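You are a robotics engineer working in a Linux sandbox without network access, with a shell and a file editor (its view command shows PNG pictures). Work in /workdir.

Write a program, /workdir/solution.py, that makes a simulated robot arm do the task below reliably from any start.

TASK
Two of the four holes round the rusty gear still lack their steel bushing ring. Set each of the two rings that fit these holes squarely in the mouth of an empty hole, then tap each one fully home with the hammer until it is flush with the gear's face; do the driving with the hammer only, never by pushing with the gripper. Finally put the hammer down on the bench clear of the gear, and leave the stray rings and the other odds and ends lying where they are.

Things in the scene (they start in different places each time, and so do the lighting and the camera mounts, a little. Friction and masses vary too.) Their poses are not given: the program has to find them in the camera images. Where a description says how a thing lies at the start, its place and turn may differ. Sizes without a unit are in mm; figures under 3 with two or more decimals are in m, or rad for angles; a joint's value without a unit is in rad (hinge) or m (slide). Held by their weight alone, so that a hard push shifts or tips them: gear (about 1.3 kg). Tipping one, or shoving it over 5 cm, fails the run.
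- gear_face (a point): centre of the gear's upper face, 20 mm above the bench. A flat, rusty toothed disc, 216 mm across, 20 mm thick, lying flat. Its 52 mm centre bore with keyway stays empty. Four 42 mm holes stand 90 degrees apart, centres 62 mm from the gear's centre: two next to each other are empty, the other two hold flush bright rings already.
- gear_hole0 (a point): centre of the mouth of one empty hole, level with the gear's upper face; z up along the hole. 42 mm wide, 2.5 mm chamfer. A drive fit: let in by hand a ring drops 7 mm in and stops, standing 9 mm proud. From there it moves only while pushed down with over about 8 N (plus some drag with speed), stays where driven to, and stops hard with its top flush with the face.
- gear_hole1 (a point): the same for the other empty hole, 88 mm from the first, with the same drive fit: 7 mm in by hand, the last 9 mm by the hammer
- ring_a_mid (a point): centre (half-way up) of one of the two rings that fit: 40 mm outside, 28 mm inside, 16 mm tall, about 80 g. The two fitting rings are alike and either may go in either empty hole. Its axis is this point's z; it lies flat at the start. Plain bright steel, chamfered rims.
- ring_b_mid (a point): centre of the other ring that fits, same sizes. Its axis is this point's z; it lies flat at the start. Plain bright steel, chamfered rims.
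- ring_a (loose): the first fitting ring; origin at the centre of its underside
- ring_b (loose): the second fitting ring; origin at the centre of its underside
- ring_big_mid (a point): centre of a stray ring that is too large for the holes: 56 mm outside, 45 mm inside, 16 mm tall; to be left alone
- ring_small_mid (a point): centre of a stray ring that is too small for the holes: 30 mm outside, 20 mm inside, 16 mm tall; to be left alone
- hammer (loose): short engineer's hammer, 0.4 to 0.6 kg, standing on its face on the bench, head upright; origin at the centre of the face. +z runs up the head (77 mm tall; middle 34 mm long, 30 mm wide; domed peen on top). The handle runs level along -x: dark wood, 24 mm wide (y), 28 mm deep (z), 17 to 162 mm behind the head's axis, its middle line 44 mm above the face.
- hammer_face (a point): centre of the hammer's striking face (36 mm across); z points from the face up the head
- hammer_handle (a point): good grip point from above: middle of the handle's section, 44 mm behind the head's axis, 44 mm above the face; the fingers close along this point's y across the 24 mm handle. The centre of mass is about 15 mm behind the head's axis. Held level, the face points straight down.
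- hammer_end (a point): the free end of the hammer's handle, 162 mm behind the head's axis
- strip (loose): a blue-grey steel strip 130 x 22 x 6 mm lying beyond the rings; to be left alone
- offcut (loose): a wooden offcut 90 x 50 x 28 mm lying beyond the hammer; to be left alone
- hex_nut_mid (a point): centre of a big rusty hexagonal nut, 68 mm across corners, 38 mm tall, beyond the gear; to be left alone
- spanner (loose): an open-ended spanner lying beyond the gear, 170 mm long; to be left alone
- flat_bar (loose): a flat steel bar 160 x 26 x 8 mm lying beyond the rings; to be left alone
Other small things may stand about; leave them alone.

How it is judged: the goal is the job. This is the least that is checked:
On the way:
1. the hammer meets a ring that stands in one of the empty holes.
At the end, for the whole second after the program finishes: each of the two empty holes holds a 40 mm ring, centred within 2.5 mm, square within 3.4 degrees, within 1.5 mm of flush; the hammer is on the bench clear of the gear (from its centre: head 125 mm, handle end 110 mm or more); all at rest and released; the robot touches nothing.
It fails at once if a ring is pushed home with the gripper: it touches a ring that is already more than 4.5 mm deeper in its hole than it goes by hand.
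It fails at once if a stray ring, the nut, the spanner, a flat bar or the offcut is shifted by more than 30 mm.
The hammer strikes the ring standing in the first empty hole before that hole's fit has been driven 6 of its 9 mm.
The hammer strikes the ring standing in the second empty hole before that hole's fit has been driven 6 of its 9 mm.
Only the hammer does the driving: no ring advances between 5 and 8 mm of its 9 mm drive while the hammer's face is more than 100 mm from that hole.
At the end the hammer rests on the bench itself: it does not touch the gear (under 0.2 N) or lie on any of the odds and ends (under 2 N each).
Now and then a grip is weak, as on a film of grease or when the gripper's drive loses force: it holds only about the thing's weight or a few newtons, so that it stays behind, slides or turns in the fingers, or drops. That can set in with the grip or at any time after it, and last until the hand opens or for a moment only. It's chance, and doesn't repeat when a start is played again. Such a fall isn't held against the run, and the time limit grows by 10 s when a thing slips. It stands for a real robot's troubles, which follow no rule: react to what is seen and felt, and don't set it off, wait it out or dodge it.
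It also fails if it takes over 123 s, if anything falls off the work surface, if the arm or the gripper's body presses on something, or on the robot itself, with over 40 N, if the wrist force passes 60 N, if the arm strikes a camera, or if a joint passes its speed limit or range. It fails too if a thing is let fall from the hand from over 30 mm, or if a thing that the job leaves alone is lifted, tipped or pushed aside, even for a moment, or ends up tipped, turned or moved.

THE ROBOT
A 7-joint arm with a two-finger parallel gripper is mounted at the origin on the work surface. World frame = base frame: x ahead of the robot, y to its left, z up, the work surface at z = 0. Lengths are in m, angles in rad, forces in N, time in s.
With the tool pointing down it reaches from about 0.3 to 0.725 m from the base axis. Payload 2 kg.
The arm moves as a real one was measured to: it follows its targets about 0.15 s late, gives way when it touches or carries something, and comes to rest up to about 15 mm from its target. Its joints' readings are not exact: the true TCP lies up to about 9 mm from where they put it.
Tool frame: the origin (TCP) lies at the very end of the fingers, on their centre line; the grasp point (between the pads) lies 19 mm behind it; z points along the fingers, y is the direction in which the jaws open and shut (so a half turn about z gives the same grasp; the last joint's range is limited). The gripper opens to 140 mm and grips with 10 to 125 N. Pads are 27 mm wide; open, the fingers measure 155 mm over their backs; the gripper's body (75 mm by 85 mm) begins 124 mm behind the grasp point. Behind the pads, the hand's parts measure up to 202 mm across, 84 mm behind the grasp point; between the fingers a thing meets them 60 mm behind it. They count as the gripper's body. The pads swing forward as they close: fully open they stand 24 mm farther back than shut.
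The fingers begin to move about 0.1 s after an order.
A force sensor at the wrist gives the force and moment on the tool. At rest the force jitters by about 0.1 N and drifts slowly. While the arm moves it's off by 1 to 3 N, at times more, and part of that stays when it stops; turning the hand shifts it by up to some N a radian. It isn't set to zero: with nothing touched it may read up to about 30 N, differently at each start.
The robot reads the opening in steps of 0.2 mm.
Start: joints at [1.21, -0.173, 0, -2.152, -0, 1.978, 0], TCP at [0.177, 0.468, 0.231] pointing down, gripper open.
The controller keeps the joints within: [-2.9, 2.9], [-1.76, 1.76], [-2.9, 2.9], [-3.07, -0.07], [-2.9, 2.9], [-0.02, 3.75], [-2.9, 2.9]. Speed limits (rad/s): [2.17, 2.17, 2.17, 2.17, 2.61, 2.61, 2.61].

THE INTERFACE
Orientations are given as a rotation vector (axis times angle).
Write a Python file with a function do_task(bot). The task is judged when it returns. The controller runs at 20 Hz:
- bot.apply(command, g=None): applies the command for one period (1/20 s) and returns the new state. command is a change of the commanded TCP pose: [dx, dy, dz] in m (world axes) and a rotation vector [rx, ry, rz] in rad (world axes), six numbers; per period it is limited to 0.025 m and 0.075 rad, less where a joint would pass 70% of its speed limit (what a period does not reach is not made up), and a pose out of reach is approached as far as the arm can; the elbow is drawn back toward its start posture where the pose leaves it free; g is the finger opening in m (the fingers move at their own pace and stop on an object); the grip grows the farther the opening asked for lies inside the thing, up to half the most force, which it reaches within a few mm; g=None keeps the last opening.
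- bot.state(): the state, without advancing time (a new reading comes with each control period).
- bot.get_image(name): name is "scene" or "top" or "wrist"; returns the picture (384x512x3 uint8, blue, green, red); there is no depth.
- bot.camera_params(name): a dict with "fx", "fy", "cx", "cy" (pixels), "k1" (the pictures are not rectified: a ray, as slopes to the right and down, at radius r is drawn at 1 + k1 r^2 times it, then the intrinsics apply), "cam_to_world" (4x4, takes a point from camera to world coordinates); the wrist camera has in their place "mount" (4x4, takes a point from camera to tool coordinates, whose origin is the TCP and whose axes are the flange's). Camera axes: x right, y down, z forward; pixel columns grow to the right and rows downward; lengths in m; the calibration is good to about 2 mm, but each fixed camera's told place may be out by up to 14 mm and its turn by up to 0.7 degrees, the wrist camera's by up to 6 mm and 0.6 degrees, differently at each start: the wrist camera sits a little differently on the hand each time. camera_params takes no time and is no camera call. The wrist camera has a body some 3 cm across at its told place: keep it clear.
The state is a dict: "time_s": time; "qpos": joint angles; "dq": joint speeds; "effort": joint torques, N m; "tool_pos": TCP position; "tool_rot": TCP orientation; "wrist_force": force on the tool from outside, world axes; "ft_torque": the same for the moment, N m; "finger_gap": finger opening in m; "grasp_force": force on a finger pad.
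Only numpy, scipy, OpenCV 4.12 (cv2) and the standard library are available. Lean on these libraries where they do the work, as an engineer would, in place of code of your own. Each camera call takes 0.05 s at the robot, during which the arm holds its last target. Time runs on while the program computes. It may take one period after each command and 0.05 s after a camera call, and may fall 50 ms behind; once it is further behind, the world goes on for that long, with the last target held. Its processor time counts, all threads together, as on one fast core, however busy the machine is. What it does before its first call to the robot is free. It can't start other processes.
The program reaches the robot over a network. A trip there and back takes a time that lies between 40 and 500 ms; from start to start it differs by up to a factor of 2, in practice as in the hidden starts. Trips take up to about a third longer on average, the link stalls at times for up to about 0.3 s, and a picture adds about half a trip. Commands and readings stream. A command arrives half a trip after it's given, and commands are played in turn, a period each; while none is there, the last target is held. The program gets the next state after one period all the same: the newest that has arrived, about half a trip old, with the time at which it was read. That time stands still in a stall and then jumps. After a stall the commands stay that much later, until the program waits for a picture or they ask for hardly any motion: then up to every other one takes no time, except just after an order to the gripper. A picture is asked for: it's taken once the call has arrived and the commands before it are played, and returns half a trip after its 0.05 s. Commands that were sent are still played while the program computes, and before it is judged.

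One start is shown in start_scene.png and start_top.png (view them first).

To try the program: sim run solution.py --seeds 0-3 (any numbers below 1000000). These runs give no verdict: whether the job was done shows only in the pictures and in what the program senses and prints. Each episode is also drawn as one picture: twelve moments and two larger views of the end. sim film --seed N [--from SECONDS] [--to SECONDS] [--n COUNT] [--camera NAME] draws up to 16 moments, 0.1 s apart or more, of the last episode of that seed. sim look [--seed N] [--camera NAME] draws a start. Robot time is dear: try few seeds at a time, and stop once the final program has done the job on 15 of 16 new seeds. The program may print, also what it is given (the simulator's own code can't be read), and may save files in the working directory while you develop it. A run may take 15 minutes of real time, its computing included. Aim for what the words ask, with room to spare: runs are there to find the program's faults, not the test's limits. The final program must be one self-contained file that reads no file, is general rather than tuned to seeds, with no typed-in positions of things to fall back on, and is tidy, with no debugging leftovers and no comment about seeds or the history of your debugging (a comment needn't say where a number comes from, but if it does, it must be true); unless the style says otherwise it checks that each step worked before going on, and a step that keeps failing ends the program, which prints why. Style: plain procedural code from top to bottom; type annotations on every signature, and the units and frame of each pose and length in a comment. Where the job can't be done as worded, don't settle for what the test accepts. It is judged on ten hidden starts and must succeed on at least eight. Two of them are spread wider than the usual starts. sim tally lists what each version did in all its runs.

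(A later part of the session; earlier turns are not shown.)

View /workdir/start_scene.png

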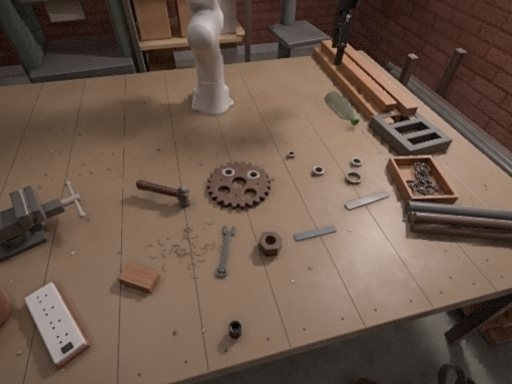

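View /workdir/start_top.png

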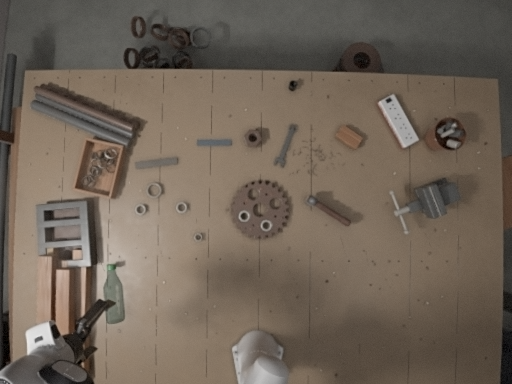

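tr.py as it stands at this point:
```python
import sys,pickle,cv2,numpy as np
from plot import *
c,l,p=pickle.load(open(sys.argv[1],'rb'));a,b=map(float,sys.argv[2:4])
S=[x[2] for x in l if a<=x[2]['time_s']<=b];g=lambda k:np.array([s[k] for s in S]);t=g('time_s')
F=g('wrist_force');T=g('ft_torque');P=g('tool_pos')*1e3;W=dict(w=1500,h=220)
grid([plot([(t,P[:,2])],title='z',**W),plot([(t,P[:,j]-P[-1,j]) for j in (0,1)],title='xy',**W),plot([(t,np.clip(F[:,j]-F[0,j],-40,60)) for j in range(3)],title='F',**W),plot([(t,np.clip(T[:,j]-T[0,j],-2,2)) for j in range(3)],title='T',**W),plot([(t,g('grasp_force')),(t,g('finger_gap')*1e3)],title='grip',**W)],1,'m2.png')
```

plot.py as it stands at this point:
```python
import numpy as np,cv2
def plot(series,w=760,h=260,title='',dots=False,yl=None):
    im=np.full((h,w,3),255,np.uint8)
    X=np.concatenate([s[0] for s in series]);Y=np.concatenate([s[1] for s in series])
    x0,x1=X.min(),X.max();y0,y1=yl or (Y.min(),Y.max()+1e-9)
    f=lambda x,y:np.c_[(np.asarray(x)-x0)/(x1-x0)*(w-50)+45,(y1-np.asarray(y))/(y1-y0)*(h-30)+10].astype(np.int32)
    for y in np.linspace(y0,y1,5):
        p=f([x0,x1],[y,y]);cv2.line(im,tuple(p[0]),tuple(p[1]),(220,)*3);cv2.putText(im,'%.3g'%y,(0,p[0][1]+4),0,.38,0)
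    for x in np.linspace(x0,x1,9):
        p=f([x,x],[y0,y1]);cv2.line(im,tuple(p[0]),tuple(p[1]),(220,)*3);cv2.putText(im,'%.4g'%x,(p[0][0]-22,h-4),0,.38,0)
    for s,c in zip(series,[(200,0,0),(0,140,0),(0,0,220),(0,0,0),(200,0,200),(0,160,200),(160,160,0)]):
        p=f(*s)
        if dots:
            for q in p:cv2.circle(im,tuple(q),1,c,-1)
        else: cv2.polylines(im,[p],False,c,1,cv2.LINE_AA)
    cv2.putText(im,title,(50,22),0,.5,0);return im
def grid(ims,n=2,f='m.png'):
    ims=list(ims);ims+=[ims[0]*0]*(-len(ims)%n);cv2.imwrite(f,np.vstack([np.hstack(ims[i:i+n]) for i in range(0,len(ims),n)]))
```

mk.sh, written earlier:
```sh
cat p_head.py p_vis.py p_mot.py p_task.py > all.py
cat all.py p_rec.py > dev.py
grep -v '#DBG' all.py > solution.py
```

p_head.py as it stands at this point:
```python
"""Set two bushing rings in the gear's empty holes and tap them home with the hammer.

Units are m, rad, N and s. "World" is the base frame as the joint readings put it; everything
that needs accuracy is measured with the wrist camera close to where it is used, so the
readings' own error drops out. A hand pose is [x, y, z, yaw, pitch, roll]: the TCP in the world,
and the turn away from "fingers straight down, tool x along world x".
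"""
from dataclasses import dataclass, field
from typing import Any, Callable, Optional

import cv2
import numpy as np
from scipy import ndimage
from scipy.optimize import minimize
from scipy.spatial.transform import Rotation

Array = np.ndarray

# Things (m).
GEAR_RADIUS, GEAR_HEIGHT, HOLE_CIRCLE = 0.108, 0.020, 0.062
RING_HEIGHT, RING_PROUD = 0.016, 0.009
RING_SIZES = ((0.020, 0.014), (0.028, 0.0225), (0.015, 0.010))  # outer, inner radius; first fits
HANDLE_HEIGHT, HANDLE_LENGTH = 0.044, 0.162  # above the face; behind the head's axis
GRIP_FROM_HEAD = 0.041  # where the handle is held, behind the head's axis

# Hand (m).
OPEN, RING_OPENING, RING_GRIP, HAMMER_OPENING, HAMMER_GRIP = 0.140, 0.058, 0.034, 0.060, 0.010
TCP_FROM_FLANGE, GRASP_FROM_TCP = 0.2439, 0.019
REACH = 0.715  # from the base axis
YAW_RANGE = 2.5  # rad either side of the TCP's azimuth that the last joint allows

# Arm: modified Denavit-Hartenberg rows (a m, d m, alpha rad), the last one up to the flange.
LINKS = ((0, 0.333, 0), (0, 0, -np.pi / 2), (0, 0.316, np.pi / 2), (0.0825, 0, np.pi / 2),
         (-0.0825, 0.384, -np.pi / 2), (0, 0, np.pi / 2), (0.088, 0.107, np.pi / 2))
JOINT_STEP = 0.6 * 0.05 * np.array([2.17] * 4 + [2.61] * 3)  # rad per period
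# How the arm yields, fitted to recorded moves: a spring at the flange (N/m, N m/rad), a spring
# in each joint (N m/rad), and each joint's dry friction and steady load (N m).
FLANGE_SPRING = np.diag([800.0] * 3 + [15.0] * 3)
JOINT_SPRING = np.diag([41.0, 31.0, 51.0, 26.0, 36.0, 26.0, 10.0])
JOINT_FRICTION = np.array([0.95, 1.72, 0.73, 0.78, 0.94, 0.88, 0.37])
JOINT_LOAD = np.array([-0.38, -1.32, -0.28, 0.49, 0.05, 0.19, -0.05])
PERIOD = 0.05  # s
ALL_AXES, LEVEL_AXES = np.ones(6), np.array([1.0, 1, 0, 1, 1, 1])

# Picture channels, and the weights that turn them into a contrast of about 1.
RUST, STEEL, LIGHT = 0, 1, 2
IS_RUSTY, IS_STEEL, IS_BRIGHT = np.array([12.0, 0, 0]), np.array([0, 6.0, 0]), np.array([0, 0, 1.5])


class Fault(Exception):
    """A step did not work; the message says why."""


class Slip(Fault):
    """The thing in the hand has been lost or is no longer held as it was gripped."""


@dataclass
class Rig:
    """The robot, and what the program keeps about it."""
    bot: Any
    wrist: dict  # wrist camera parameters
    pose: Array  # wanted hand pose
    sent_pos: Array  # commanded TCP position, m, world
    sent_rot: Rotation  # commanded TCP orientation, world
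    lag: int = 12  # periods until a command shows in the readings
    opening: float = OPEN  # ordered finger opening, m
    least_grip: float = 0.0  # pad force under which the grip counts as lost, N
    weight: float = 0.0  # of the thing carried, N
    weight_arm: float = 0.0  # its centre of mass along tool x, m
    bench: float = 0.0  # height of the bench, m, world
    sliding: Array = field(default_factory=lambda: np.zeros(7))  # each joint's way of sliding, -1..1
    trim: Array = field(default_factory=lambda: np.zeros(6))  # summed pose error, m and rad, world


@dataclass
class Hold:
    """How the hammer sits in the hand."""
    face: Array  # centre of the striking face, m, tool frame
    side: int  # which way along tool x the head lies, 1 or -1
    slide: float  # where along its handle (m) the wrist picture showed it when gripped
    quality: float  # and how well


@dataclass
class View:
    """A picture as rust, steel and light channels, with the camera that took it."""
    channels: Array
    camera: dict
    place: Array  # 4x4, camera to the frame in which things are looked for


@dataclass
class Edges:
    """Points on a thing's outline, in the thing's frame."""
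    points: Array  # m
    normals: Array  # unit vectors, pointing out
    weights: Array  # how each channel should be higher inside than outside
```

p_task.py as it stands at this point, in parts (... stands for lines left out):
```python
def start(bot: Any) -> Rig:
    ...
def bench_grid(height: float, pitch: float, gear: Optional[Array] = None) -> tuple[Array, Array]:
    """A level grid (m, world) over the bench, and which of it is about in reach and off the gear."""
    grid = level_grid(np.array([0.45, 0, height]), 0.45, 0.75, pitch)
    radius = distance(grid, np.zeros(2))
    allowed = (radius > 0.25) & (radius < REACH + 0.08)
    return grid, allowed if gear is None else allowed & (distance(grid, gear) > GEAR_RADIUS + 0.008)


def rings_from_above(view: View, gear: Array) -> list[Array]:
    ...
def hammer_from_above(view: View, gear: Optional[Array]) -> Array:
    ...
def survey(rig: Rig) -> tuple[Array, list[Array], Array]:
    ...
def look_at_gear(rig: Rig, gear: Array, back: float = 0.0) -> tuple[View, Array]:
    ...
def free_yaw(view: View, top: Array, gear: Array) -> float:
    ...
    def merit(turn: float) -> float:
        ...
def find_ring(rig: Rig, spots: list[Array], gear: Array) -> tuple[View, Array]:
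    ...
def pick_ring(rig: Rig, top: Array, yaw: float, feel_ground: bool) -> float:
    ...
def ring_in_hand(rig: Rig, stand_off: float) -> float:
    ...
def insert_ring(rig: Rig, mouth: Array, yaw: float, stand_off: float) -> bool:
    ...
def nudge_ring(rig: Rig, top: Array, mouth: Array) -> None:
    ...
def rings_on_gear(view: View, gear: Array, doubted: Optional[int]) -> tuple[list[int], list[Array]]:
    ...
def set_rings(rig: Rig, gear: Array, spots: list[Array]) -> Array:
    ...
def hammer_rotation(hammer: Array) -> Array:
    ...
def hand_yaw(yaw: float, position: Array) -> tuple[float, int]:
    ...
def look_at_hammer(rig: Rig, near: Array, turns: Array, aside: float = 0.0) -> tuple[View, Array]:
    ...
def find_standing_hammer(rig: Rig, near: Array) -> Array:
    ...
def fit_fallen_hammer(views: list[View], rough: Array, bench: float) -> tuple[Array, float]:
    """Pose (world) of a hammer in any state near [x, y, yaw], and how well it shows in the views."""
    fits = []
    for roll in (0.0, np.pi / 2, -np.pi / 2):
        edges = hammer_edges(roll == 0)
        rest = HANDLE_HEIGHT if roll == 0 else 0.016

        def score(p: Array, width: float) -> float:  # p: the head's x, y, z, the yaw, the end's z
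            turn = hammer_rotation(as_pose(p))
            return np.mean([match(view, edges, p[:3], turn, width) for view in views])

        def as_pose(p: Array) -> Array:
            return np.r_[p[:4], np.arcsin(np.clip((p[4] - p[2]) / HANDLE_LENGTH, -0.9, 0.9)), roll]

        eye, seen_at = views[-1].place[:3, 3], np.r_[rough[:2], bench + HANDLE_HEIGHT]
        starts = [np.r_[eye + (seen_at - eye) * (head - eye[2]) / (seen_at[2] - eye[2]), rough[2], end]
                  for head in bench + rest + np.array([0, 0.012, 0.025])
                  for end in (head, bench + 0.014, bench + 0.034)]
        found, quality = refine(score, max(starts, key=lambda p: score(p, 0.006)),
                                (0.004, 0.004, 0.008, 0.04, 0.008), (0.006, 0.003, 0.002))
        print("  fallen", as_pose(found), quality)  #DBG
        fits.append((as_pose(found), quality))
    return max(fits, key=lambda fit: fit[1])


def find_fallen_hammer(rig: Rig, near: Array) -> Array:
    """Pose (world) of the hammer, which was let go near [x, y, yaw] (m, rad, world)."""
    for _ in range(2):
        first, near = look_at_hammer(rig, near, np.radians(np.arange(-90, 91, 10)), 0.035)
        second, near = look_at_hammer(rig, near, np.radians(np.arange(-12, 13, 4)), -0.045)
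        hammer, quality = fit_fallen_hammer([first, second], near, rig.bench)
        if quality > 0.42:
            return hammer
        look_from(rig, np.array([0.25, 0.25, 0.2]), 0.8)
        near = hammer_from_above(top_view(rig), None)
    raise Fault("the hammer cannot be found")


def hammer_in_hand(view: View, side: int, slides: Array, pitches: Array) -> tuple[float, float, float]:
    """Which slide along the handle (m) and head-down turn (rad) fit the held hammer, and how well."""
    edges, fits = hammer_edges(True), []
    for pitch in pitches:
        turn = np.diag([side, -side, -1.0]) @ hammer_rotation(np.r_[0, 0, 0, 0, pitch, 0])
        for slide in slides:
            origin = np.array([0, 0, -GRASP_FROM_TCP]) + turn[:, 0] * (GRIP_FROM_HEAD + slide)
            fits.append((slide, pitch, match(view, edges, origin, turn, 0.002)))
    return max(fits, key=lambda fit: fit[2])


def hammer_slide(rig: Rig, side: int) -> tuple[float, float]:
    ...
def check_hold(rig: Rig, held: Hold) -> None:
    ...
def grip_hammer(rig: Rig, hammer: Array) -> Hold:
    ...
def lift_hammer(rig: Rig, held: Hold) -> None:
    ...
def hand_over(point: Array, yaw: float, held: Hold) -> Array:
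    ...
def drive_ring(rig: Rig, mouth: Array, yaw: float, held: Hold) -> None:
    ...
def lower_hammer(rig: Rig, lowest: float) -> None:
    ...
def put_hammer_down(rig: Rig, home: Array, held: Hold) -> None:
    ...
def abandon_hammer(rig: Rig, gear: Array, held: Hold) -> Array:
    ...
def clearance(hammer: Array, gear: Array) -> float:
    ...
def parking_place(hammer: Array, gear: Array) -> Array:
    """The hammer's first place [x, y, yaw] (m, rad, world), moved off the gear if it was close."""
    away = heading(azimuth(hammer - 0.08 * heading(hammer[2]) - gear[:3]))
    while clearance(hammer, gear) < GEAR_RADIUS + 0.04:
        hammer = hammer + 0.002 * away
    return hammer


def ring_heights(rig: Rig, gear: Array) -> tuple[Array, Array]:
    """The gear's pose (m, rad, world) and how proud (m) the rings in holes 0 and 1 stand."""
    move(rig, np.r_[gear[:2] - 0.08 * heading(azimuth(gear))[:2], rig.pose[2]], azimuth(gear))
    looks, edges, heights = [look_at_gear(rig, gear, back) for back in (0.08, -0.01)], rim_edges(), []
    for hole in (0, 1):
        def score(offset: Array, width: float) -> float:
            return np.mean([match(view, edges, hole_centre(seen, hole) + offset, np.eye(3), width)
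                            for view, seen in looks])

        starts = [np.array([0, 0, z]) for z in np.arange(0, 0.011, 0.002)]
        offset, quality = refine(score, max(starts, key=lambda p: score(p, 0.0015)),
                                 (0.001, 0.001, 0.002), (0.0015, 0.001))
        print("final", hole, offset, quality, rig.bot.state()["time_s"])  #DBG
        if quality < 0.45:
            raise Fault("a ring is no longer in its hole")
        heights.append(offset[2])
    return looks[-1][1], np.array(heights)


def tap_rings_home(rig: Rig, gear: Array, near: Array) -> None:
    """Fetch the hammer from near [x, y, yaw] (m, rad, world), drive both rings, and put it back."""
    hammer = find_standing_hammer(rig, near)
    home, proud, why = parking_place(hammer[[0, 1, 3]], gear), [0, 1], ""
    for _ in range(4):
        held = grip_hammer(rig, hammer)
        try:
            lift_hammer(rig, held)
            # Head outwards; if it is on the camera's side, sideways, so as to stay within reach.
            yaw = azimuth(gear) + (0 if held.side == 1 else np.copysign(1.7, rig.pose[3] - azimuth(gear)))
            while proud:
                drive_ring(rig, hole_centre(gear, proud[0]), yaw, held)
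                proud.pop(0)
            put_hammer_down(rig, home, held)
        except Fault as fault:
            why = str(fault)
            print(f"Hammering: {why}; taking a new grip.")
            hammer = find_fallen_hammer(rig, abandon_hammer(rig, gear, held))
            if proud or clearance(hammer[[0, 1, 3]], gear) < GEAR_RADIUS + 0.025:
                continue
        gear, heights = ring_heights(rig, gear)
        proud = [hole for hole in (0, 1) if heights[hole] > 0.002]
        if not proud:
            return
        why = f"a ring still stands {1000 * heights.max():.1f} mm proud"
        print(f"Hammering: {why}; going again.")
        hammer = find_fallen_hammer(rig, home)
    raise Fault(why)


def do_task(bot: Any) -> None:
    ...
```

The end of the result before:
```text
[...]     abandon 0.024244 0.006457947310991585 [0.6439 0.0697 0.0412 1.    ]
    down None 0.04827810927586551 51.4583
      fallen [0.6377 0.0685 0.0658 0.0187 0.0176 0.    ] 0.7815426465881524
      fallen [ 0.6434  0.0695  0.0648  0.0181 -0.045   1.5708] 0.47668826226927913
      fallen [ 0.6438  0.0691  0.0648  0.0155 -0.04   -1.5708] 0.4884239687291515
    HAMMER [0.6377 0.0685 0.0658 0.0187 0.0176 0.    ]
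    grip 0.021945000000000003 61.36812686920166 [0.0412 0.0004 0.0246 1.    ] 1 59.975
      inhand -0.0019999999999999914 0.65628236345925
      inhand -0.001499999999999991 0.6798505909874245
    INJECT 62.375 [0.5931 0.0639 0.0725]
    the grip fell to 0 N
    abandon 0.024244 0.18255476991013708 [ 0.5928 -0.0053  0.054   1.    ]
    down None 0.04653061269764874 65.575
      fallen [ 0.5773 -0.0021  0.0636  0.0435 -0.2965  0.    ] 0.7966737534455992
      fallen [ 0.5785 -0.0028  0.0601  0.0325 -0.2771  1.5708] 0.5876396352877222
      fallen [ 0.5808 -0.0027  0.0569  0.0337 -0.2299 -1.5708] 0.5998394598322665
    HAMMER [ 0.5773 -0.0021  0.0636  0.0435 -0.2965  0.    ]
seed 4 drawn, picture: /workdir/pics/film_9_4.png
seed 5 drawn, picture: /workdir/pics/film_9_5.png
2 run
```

```bash
cd /workdir; wc -l p_*.py; python tr.py d/i_36184.pkl 10.5 18; cat > t7.py <<'E'
exec(open('all.py').read())
import pickle,time,sys
from plot import grid
o=[]
for f,I,h in (('17244',(-2,-1),[0.5731,-0.1503,0.0225,0.5818,0.0111,-1.5708]),('36184',(-2,-1),[0.5773,-0.0021,0.0636,0.0435,-0.2965,0])):
  c,l,p=pickle.load(open(f'd/i_{f}.pkl','rb'));cam=c['wrist'];h=np.array(h)
  m=calibrate_mount(cam,(channels_of(p[0][1])+channels_of(p[2][1]))/2)
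  for i in I:
    im=cv2.resize(p[i][1],None,fx=2.5,fy=2.5,interpolation=cv2.INTER_CUBIC)
    v=View(channels_of(p[i][1]),cam,tool_frame(p[i][2])@m)
    for q in project(v,hammer_edges(h[5]==0).points@hammer_rotation(h).T+h[:3]):cv2.circle(im,((q+.5)*2.5).astype(int),1,(0,255,0),-1)
    o.append(im[100:750,300:1080])
grid(o)
E
python t7.py
```

View /workdir/m.png

View /workdir/m2.png

```text
   98 p_head.py
   33 p_inj.py
  180 p_mot.py
   17 p_rec.py
  519 p_task.py
  277 p_vis.py
 1124 total
```

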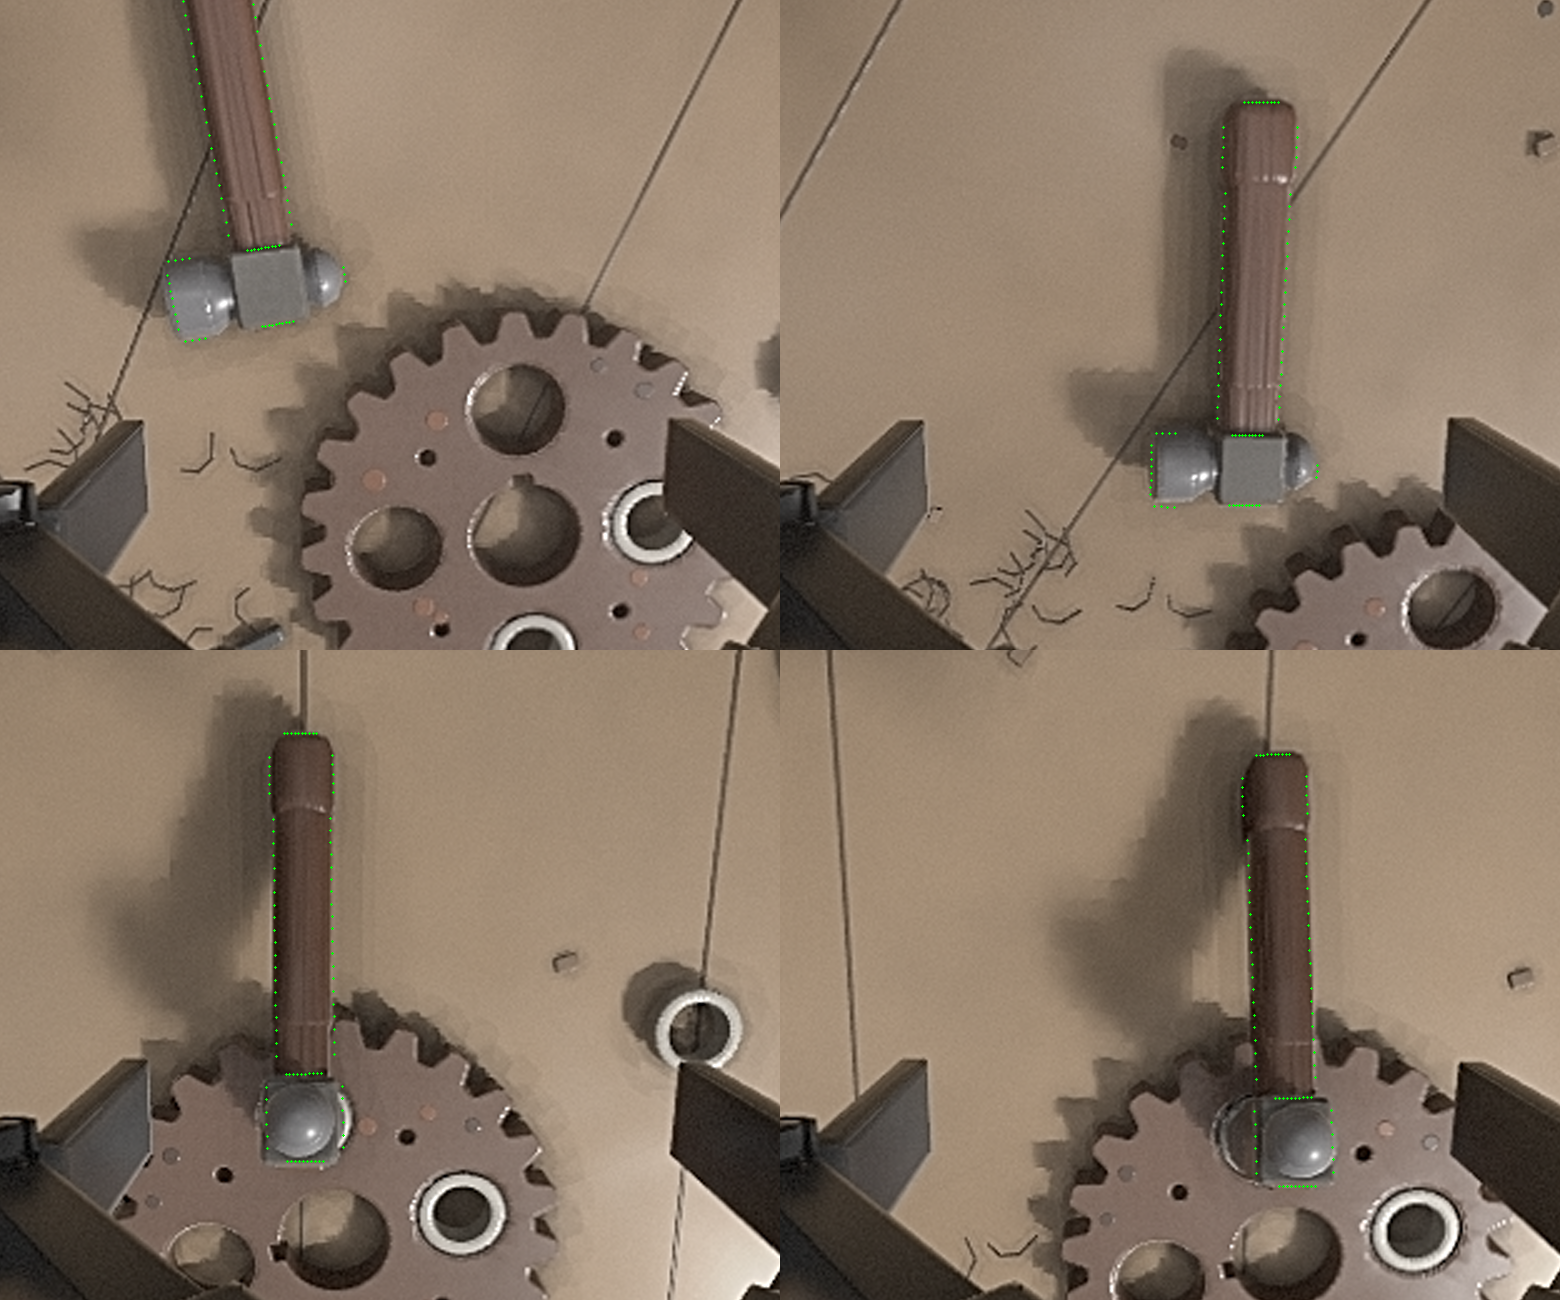

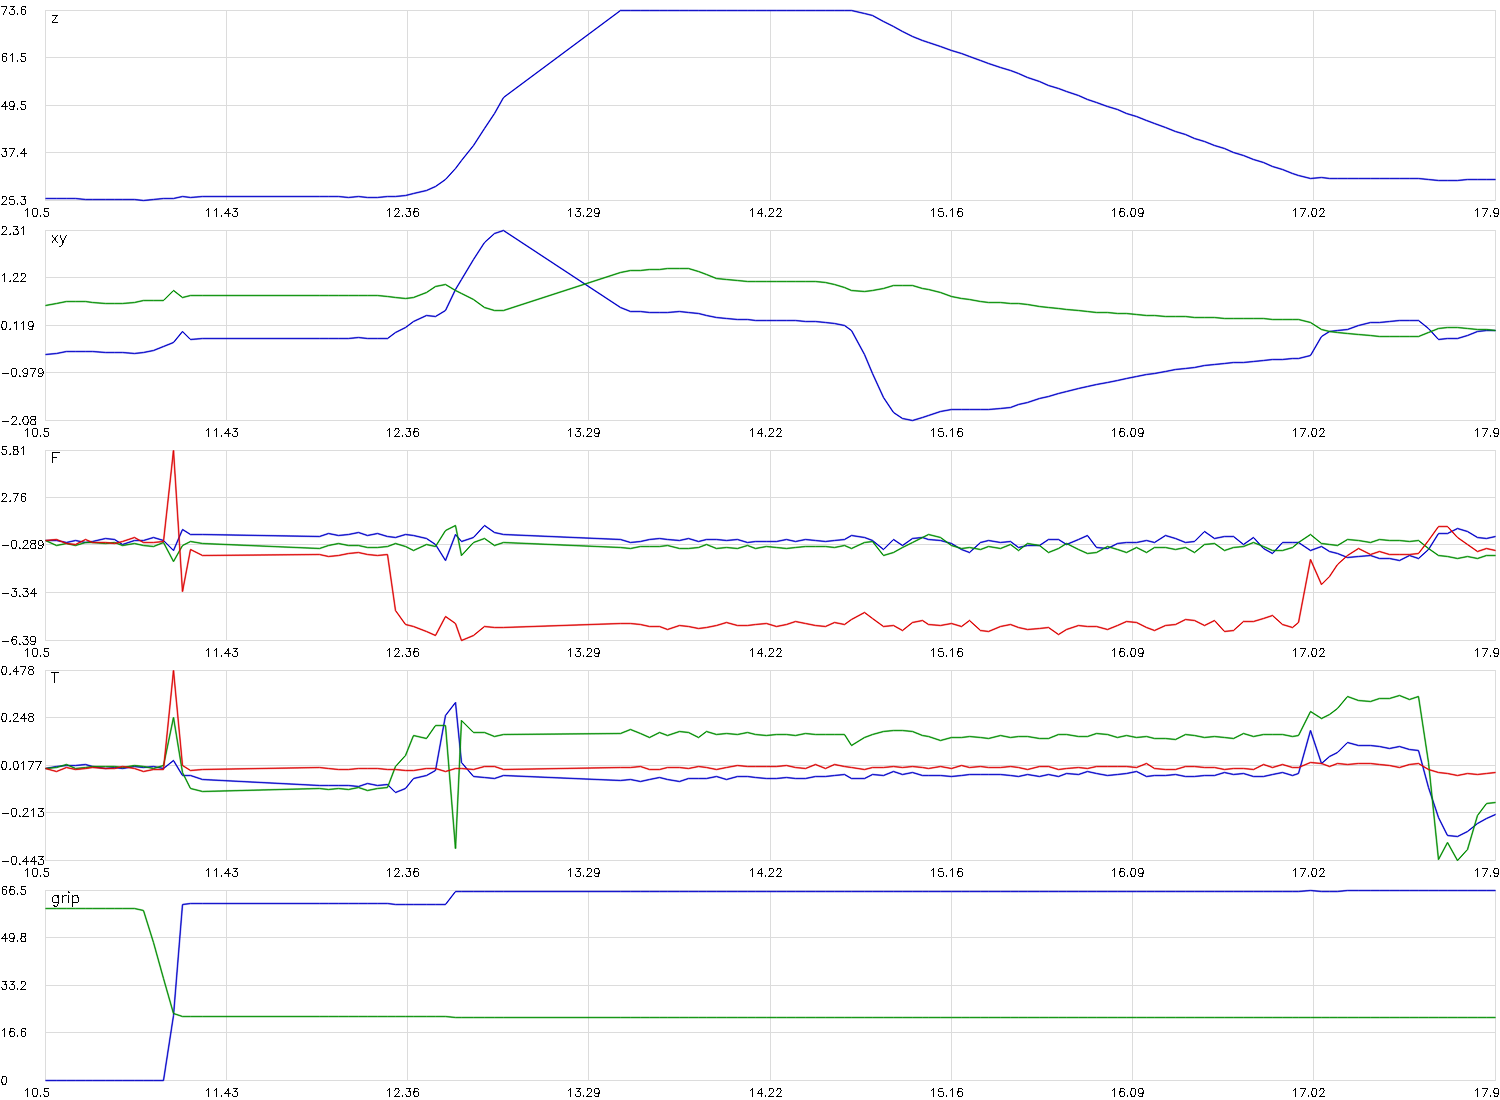

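```bash
cd /workdir; python - <<'E'
s=open('p_head.py').read()
a=s.index('class Hold');b=s.index('@dataclass\nclass View')
s=s[:a]+'''class Hold:
    """How the hammer sits in the hand."""
    head: Array  # where the handle's middle line meets the head's axis, m, tool frame
    side: int  # which way along tool x the head lies, 1 or -1
    roll: float  # rad; 0 if gripped standing, a quarter turn if gripped lying on its side
    slide: float = 0.0  # where along its handle (m) the wrist picture showed it when gripped
    quality: float = 0.0  # and how well


'''+s[b:]
s=s.replace("GRIP_FROM_HEAD = 0.041  # where the handle is held, behind the head's axis\n","GRIP_FROM_HEAD = 0.041  # where the handle is held, behind the head's axis\nCHEEK_HEIGHT = 0.016  # of the handle's middle line when the hammer lies on its side\n")
open('p_head.py','w').write(s)
s=open('p_task.py').read()
s=s.replace("level_grid(np.array([0.45, 0, height]), 0.45, 0.75, pitch)","level_grid(np.array([0.5, 0, height]), 0.36, 0.72, pitch)")
s=s.replace("rest = HANDLE_HEIGHT if roll == 0 else 0.016","rest = HANDLE_HEIGHT if roll == 0 else CHEEK_HEIGHT")
s=s.replace('''        if quality > 0.42:
''','''        if quality > 0.42:
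            hammer[4] *= abs(hammer[4]) > 0.09  # a smaller lean than this would not stand
''')
a=s.index('def hammer_in_hand');b=s.index('def ring_heights')
s=s[:a]+'''def hammer_slide(rig: Rig, held: Hold) -> tuple[float, float]:
    """How far (m) the held hammer looks slid along its handle, and how well it shows.

    A hammer that has turned in the fingers also looks slid.
    """
    view, edges = hand_view(rig), hammer_edges(held.roll == 0)
    turn = np.diag([held.side, -held.side, -1.0]) @ hammer_rotation(np.r_[np.zeros(5), held.roll])
    slides = np.arange(-0.012, 0.012, 0.0005)
    scores = [match(view, edges, held.head + slide * turn[:, 0], turn, 0.002) for slide in slides]
    print("  inhand", slides[np.argmax(scores)].round(4), round(max(scores), 2))  #DBG
    return slides[np.argmax(scores)], max(scores)


def check_hold(rig: Rig, held: Hold) -> None:
    """Raise Slip unless the hammer looks in the hand as it did when it was gripped."""
    slide, quality = hammer_slide(rig, held)
    if abs(slide - held.slide) > 0.0032 or quality < 0.65 * held.quality:
        raise Slip("the hammer has shifted in the fingers")


def grip_hammer(rig: Rig, hammer: Array) -> Hold:
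    """Close the fingers on the handle of the hammer at a pose (world)."""
    along, _, up = hammer_rotation(np.r_[hammer[:5], 0]).T
    depth, rig.opening = (GRASP_FROM_TCP, HAMMER_OPENING) if hammer[5] == 0 else (0.011, 0.046)
    grip = hammer[:3] - GRIP_FROM_HEAD * along - depth * up
    yaw, side = hand_yaw(hammer[3], grip)
    tilt = (side * hammer[4], 0)
    move(rig, grip + (depth + 0.045) * up, yaw, tilt=tilt)
    hold(rig, 6)
    move(rig, grip, yaw, 0.08, tilt)
    settle(rig, 0.002, periods=20)
    gap = set_fingers(rig, HAMMER_GRIP)
    head = np.linalg.inv(tool_frame(rig.bot.state())) @ np.r_[hammer[:3], 1]
    print("grip", gap, rig.bot.state()["grasp_force"], head, side, rig.bot.state()["time_s"])  #DBG
    held = Hold(np.array([head[0], 0, head[2]]), side, hammer[5])
    held.slide, held.quality = hammer_slide(rig, held)
    return held


def underside(held: Hold) -> Array:
    """Middle (m, tool frame) of the held hammer's face, or of its cheek if it is on its side."""
    return held.head + [0, 0, HANDLE_HEIGHT if held.roll == 0 else CHEEK_HEIGHT]


def lift_hammer(rig: Rig, held: Hold) -> None:
    """Lift the gripped hammer, level, to where it clears the standing rings."""
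    rig.weight, rig.weight_arm, rig.least_grip = 5.0, held.side * (GRIP_FROM_HEAD - 0.015), 30.0
    height = rig.bench + GEAR_HEIGHT + RING_PROUD + 0.018 + underside(held)[2]
    move(rig, np.r_[rig.pose[:2], max(height, rig.pose[2] + 0.015)], rig.pose[3], 0.07)
    check_hold(rig, held)


def striking_pose(mouth: Array, yaw: float, held: Hold) -> Array:
    """The hand pose at a yaw (rad) in which the hammer rests on a flush ring at mouth (m, world).

    A hammer on its side strikes with its cheek, tipped so that its face's rim and the fingers
    stay off the gear.
    """
    point, angles = underside(held), np.array([yaw, 0, 0])
    if held.roll != 0:
        peen = held.side * np.sign(held.roll)  # which way along tool y the peen lies
        point = point + [0.003 * held.side, 0.008 * peen, 0.001]
        angles[1:] = 0.08 * held.side, 0.14 * peen
    return np.r_[mouth - hand_rotation(np.r_[mouth, angles]).apply(point), angles]


def drive_ring(rig: Rig, mouth: Array, yaw: float, held: Hold) -> None:
    """Tap the ring in a hole's mouth (m, world) until blows no longer move it."""
    flush = striking_pose(mouth, yaw, held)
    aim, level, dead_blows = flush[:2], flush[2] + RING_PROUD, 0
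    move(rig, np.r_[aim, level + 0.016], yaw, 0.18, flush[4:])
    settle(rig, 0.002, periods=20)
    check_hold(rig, held)
    print("over", pose_error(rig), rig.bot.state()["time_s"])  #DBG
    for blow in range(10):
        states = glide(rig, np.r_[aim, level - 0.008, flush[3:]], 7) + hold(rig, 2)
        states += glide(rig, np.r_[aim, level + 0.013, flush[3:]], 7) + hold(rig, rig.lag - 5)
        while states[-1]["tool_pos"][2] < level + 0.006 and len(states) < 40:
            states += hold(rig, 1)
        low = min((np.array(s["tool_pos"]) for s in states), key=lambda position: position[2])
        force = np.ptp([s["wrist_force"][2] for s in states])
        print("  tap", low - flush[:3], round(force), np.ptp([s["grasp_force"] for s in states]).round(1))  #DBG
        dead_blows = dead_blows + 1 if blow > 0 and level - low[2] < 0.0005 and force > 7 else 0
        aim, level = aim - 0.7 * np.clip(low[:2] - flush[:2], -0.004, 0.004), low[2]
        if dead_blows == 2 or level < flush[2] - 0.007:
            break
    move_z(rig, flush[2] + RING_PROUD + 0.016)
    check_hold(rig, held)
    if level < flush[2] - 0.007:
        raise Slip("the hammer gives way in the fingers")
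    if dead_blows < 2:
        raise Fault("the blows do not bring the ring to its stop")


def lower_hammer(rig: Rig, lowest: float) -> None:
    """Sink until the hammer rests, at most to a TCP height (m, world), then let go and rise."""
    rig.least_grip = 0.0
    touched = touch_down(rig, lowest, 3.0)
    print("down", touched, lowest, rig.bot.state()["time_s"])  #DBG
    rig.weight = 0.0
    move_z(rig, rig.bot.state()["tool_pos"][2])
    release(rig, 0.031)  # the pads still keep it from toppling sideways while it settles
    rig.opening = 0.05
    hold(rig, 4)
    move_z(rig, rig.bench + 0.11)


def clear_of_gear(hammer: Array, roll: float, gear: Array, margin: float) -> bool:
    """Whether a hammer at [x, y, yaw] and roll (m, rad, world) is a margin (m) off the gear."""
    line = np.r_[hammer[:2], 0] - np.linspace(0, HANDLE_LENGTH, 12)[:, None] * heading(hammer[2])
    return distance(line, gear).min() > GEAR_RADIUS + margin + (0.018 if roll == 0 else HANDLE_HEIGHT)


def put_hammer_down(rig: Rig, home: Array, gear: Array, held: Hold) -> Array:
    """Set the held hammer on the bench at [x, y, yaw] (m, rad, world), or farther from the gear.

    Returns where it was put, in the same terms.
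    """
    away = heading(azimuth(home - 0.08 * heading(home[2]) - gear[:3])) - 0.5 * heading(azimuth(home))
    while not clear_of_gear(home, held.roll, gear, 0.02):
        home = home + 0.002 * away
    turn = home[2] + (held.side - 1) * np.pi / 2 - azimuth(home)
    yaw = azimuth(home) + np.clip((turn + np.pi) % (2 * np.pi) - np.pi, -YAW_RANGE - 0.1, YAW_RANGE + 0.1)
    down = np.r_[home[:2], rig.bench] - hand_rotation(np.r_[0, 0, 0, yaw, 0, 0]).apply(underside(held))
    move(rig, np.r_[down[:2], rig.pose[2]], yaw, 0.2)
    move_z(rig, down[2] + 0.008, 0.1)
    hold(rig, rig.lag - 3)
    lower_hammer(rig, down[2] - 0.012)
    return home


def abandon_hammer(rig: Rig, gear: Array, held: Hold) -> Array:
    """Set down what is left in the hand after a slip; returns the hammer's rough [x, y, yaw]."""
    rig.least_grip = 0.0
    state = hold(rig, rig.lag)[-1]
    head = tool_frame(state) @ np.r_[held.head, 1]
    print("abandon", state["finger_gap"], state["grasp_force"], head)  #DBG
    if state["finger_gap"] > 0.018:
        ground = rig.bench + GEAR_HEIGHT * (distance(head, gear) < GEAR_RADIUS + 0.015)
        lower_hammer(rig, min(rig.pose[2], ground + underside(held)[2]))
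    else:
        release(rig, HAMMER_GRIP)
        move_z(rig, rig.bench + 0.11)
    return np.r_[head[:2], rig.pose[3] + (held.side - 1) * np.pi / 2]


'''+s[b:]
s=s.replace("home, proud, why = parking_place(hammer[[0, 1, 3]], gear), [0, 1]","home, proud, why = hammer[[0, 1, 3]], [0, 1]")
s=s.replace("            put_hammer_down(rig, home, held)","            near = put_hammer_down(rig, home, gear, held)")
s=s.replace('''            if proud or clearance(hammer[[0, 1, 3]], gear) < GEAR_RADIUS + 0.025:
''','''            near = hammer[[0, 1, 3]]
            if proud or not clear_of_gear(near, hammer[5], gear, 0.01):
''').replace("hammer = find_fallen_hammer(rig, home)","hammer = find_fallen_hammer(rig, near)")
open('p_task.py','w').write(s)
E
sh mk.sh; for s in $(seq 19 40); do sim look --seed $s --camera top >/dev/null; done; ls pics | grep look | wc -l
cat > t8.py <<'E'
exec(open('all.py').read())
import pickle,glob,re
np.set_printoptions(precision=2,suppress=True,linewidth=150)
from plot import grid as G
cam=pickle.load(open('d/ex1.pkl','rb'))[0]['top'];o=[]
for f in sorted(glob.glob('pics/look_*.png'),key=lambda f:int(re.findall(r'\d+',f)[0])):
    if f.endswith('_7.png'):continue
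    im=cv2.imread(f);v=View(channels_of(im),cam,cam['cam_to_world'])
    g=spot_gear(v,bench_grid(.02,.003)[0],.003);rs=rings_from_above(v,g);h=hammer_from_above(v,g)
    print(f,g[:2],np.array([fit_ring(v,r,RING_SIZES[0])[1] for r in rs]),h)
    P=lambda p,z:tuple(project(v,np.r_[p[:2],z]).round().astype(int).tolist())
    cv2.circle(im,P(g,.02),32,(0,255,0))
    for k,r in enumerate(rs): cv2.circle(im,P(r,.02),10,(0,255,0) if k<2 else (0,0,255))
    cv2.arrowedLine(im,P(h-0.16*heading(h[2]),.04),P(h,.04),(0,255,255));o.append(im[105:300,100:420])
G(o,5)
E
python t8.py
```

View /workdir/m.png

```text
41
pics/look_1.png [0.64 0.04] [0.34 0.3  0.14] [0.34 0.64 4.82]
pics/look_2.png [ 0.61 -0.1 ] [0.35 0.33 0.23] [ 0.67 -0.29  0.  ]
pics/look_3.png [0.52 0.02] [0.32 0.3 ] [ 0.45 -0.32  1.47]
pics/look_4.png [0.6  0.02] [0.33 0.32] [ 0.59 -0.26  0.84]
pics/look_5.png [0.65 0.02] [0.3  0.3  0.13 0.13] [ 0.61 -0.25  0.  ]
pics/look_6.png [ 0.64 -0.02] [0.34 0.27 0.15 0.14 0.13] [0.31 0.64 4.61]
pics/look_8.png [ 0.58 -0.04] [0.34 0.29] [ 0.43 -0.46  3.98]
pics/look_9.png [ 0.55 -0.01] [0.32 0.29 0.21] [ 0.44 -0.38  4.4 ]
pics/look_10.png [ 0.5  -0.01] [0.31 0.29 0.22 0.13] [ 0.63 -0.3   5.24]
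pics/look_11.png [ 0.51 -0.16] [0.28 0.27 0.16] [ 0.58 -0.29  0.  ]
pics/look_12.png [ 0.55 -0.02] [0.28 0.25] [ 0.44 -0.41  3.77]
pics/look_13.png [ 0.56 -0.04] [0.34 0.33 0.16 0.14 0.12] [ 0.53 -0.19  2.09]
pics/look_14.png [ 0.66 -0.02] [0.28 0.27 0.16] [ 0.54 -0.28  1.47]
pics/look_15.png [0.69 0.01] [0.29 0.28 0.19] [ 0.55 -0.3   0.  ]
pics/look_16.png [ 0.65 -0.01] [0.26 0.25] [ 0.51 -0.38  5.86]
pics/look_17.png [ 0.63 -0.04] [0.34 0.32 0.2  0.14 0.13] [ 0.43 -0.41  4.4 ]
pics/look_18.png [ 0.55 -0.06] [0.27 0.26 0.13] [ 0.54 -0.26  0.63]
pics/look_19.png [0.67 0.07] [0.34 0.29 0.13 0.13 0.13] [ 0.5  -0.41  4.19]
pics/look_20.png [ 0.55 -0.01] [0.27 0.21 0.14] [ 0.37 -0.31  3.77]
pics/look_21.png [ 0.44 -0.11] [0.33 0.32 0.2 ] [0.31 0.67 0.  ]
pics/look_22.png [ 0.67 -0.09] [0.24 0.21] [ 0.41 -0.24  3.35]
pics/look_23.png [ 0.51 -0.04] [0.3  0.27 0.16 0.15 0.13] [ 0.45 -0.44  4.19]
pics/look_24.png [ 0.49 -0.04] [0.27 0.17] [ 0.53 -0.37  5.03]
pics/look_25.png [ 0.46 -0.15] [0.29 0.28 0.19 0.16 0.14] [ 0.48 -0.31  1.88]
pics/look_26.png [ 0.49 -0.08] [0.31 0.27 0.14 0.13 0.12] [ 0.42 -0.23  2.72]
pics/look_27.png [ 0.6  -0.09] [0.28 0.28 0.16] [ 0.62 -0.27  1.05]
pics/look_28.png [ 0.5  -0.07] [0.32 0.27 0.17 0.14] [ 0.45 -0.26  3.56]
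pics/look_29.png [ 0.54 -0.09] [0.3  0.29 0.22 0.16 0.16 0.15] [ 0.6  -0.31  6.07]
pics/look_30.png [ 0.6  -0.14] [0.33 0.32 0.22 0.13] [ 0.4  -0.37  4.19]
pics/look_31.png [ 0.66 -0.1 ] [0.3  0.28 0.17 0.15 0.14] [ 0.37 -0.3   4.19]
pics/look_32.png [ 0.6  -0.12] [0.3  0.29 0.2  0.15] [ 0.42 -0.39  3.98]
pics/look_33.png [0.52 0.01] [0.32 0.26 0.17] [ 0.54 -0.23  0.63]
pics/look_34.png [ 0.64 -0.07] [0.3  0.3  0.15 0.14] [ 0.54 -0.32  3.56]
pics/look_35.png [ 0.62 -0.08] [0.26 0.24 0.14] [ 0.43 -0.4   4.61]
pics/look_36.png [0.55 0.02] [0.33 0.27 0.14] [ 0.53 -0.2   0.21]
pics/look_37.png [ 0.55 -0.03] [0.28 0.26 0.15 0.15 0.14 0.13 0.13] [ 0.58 -0.37  5.45]
pics/look_38.png [0.49 0.01] [0.3  0.28 0.19 0.19 0.16 0.13 0.13] [ 0.66 -0.15  1.26]
pics/look_39.png [ 0.51 -0.16] [0.32 0.32 0.15] [ 0.49 -0.37  3.98]
pics/look_40.png [ 0.46 -0.14] [0.29 0.28 0.14 0.13 0.12] [ 0.5  -0.33  5.86]
pics/look_41.png [ 0.5  -0.14] [0.29 0.25 0.14] [0.3  0.65 0.  ]
```

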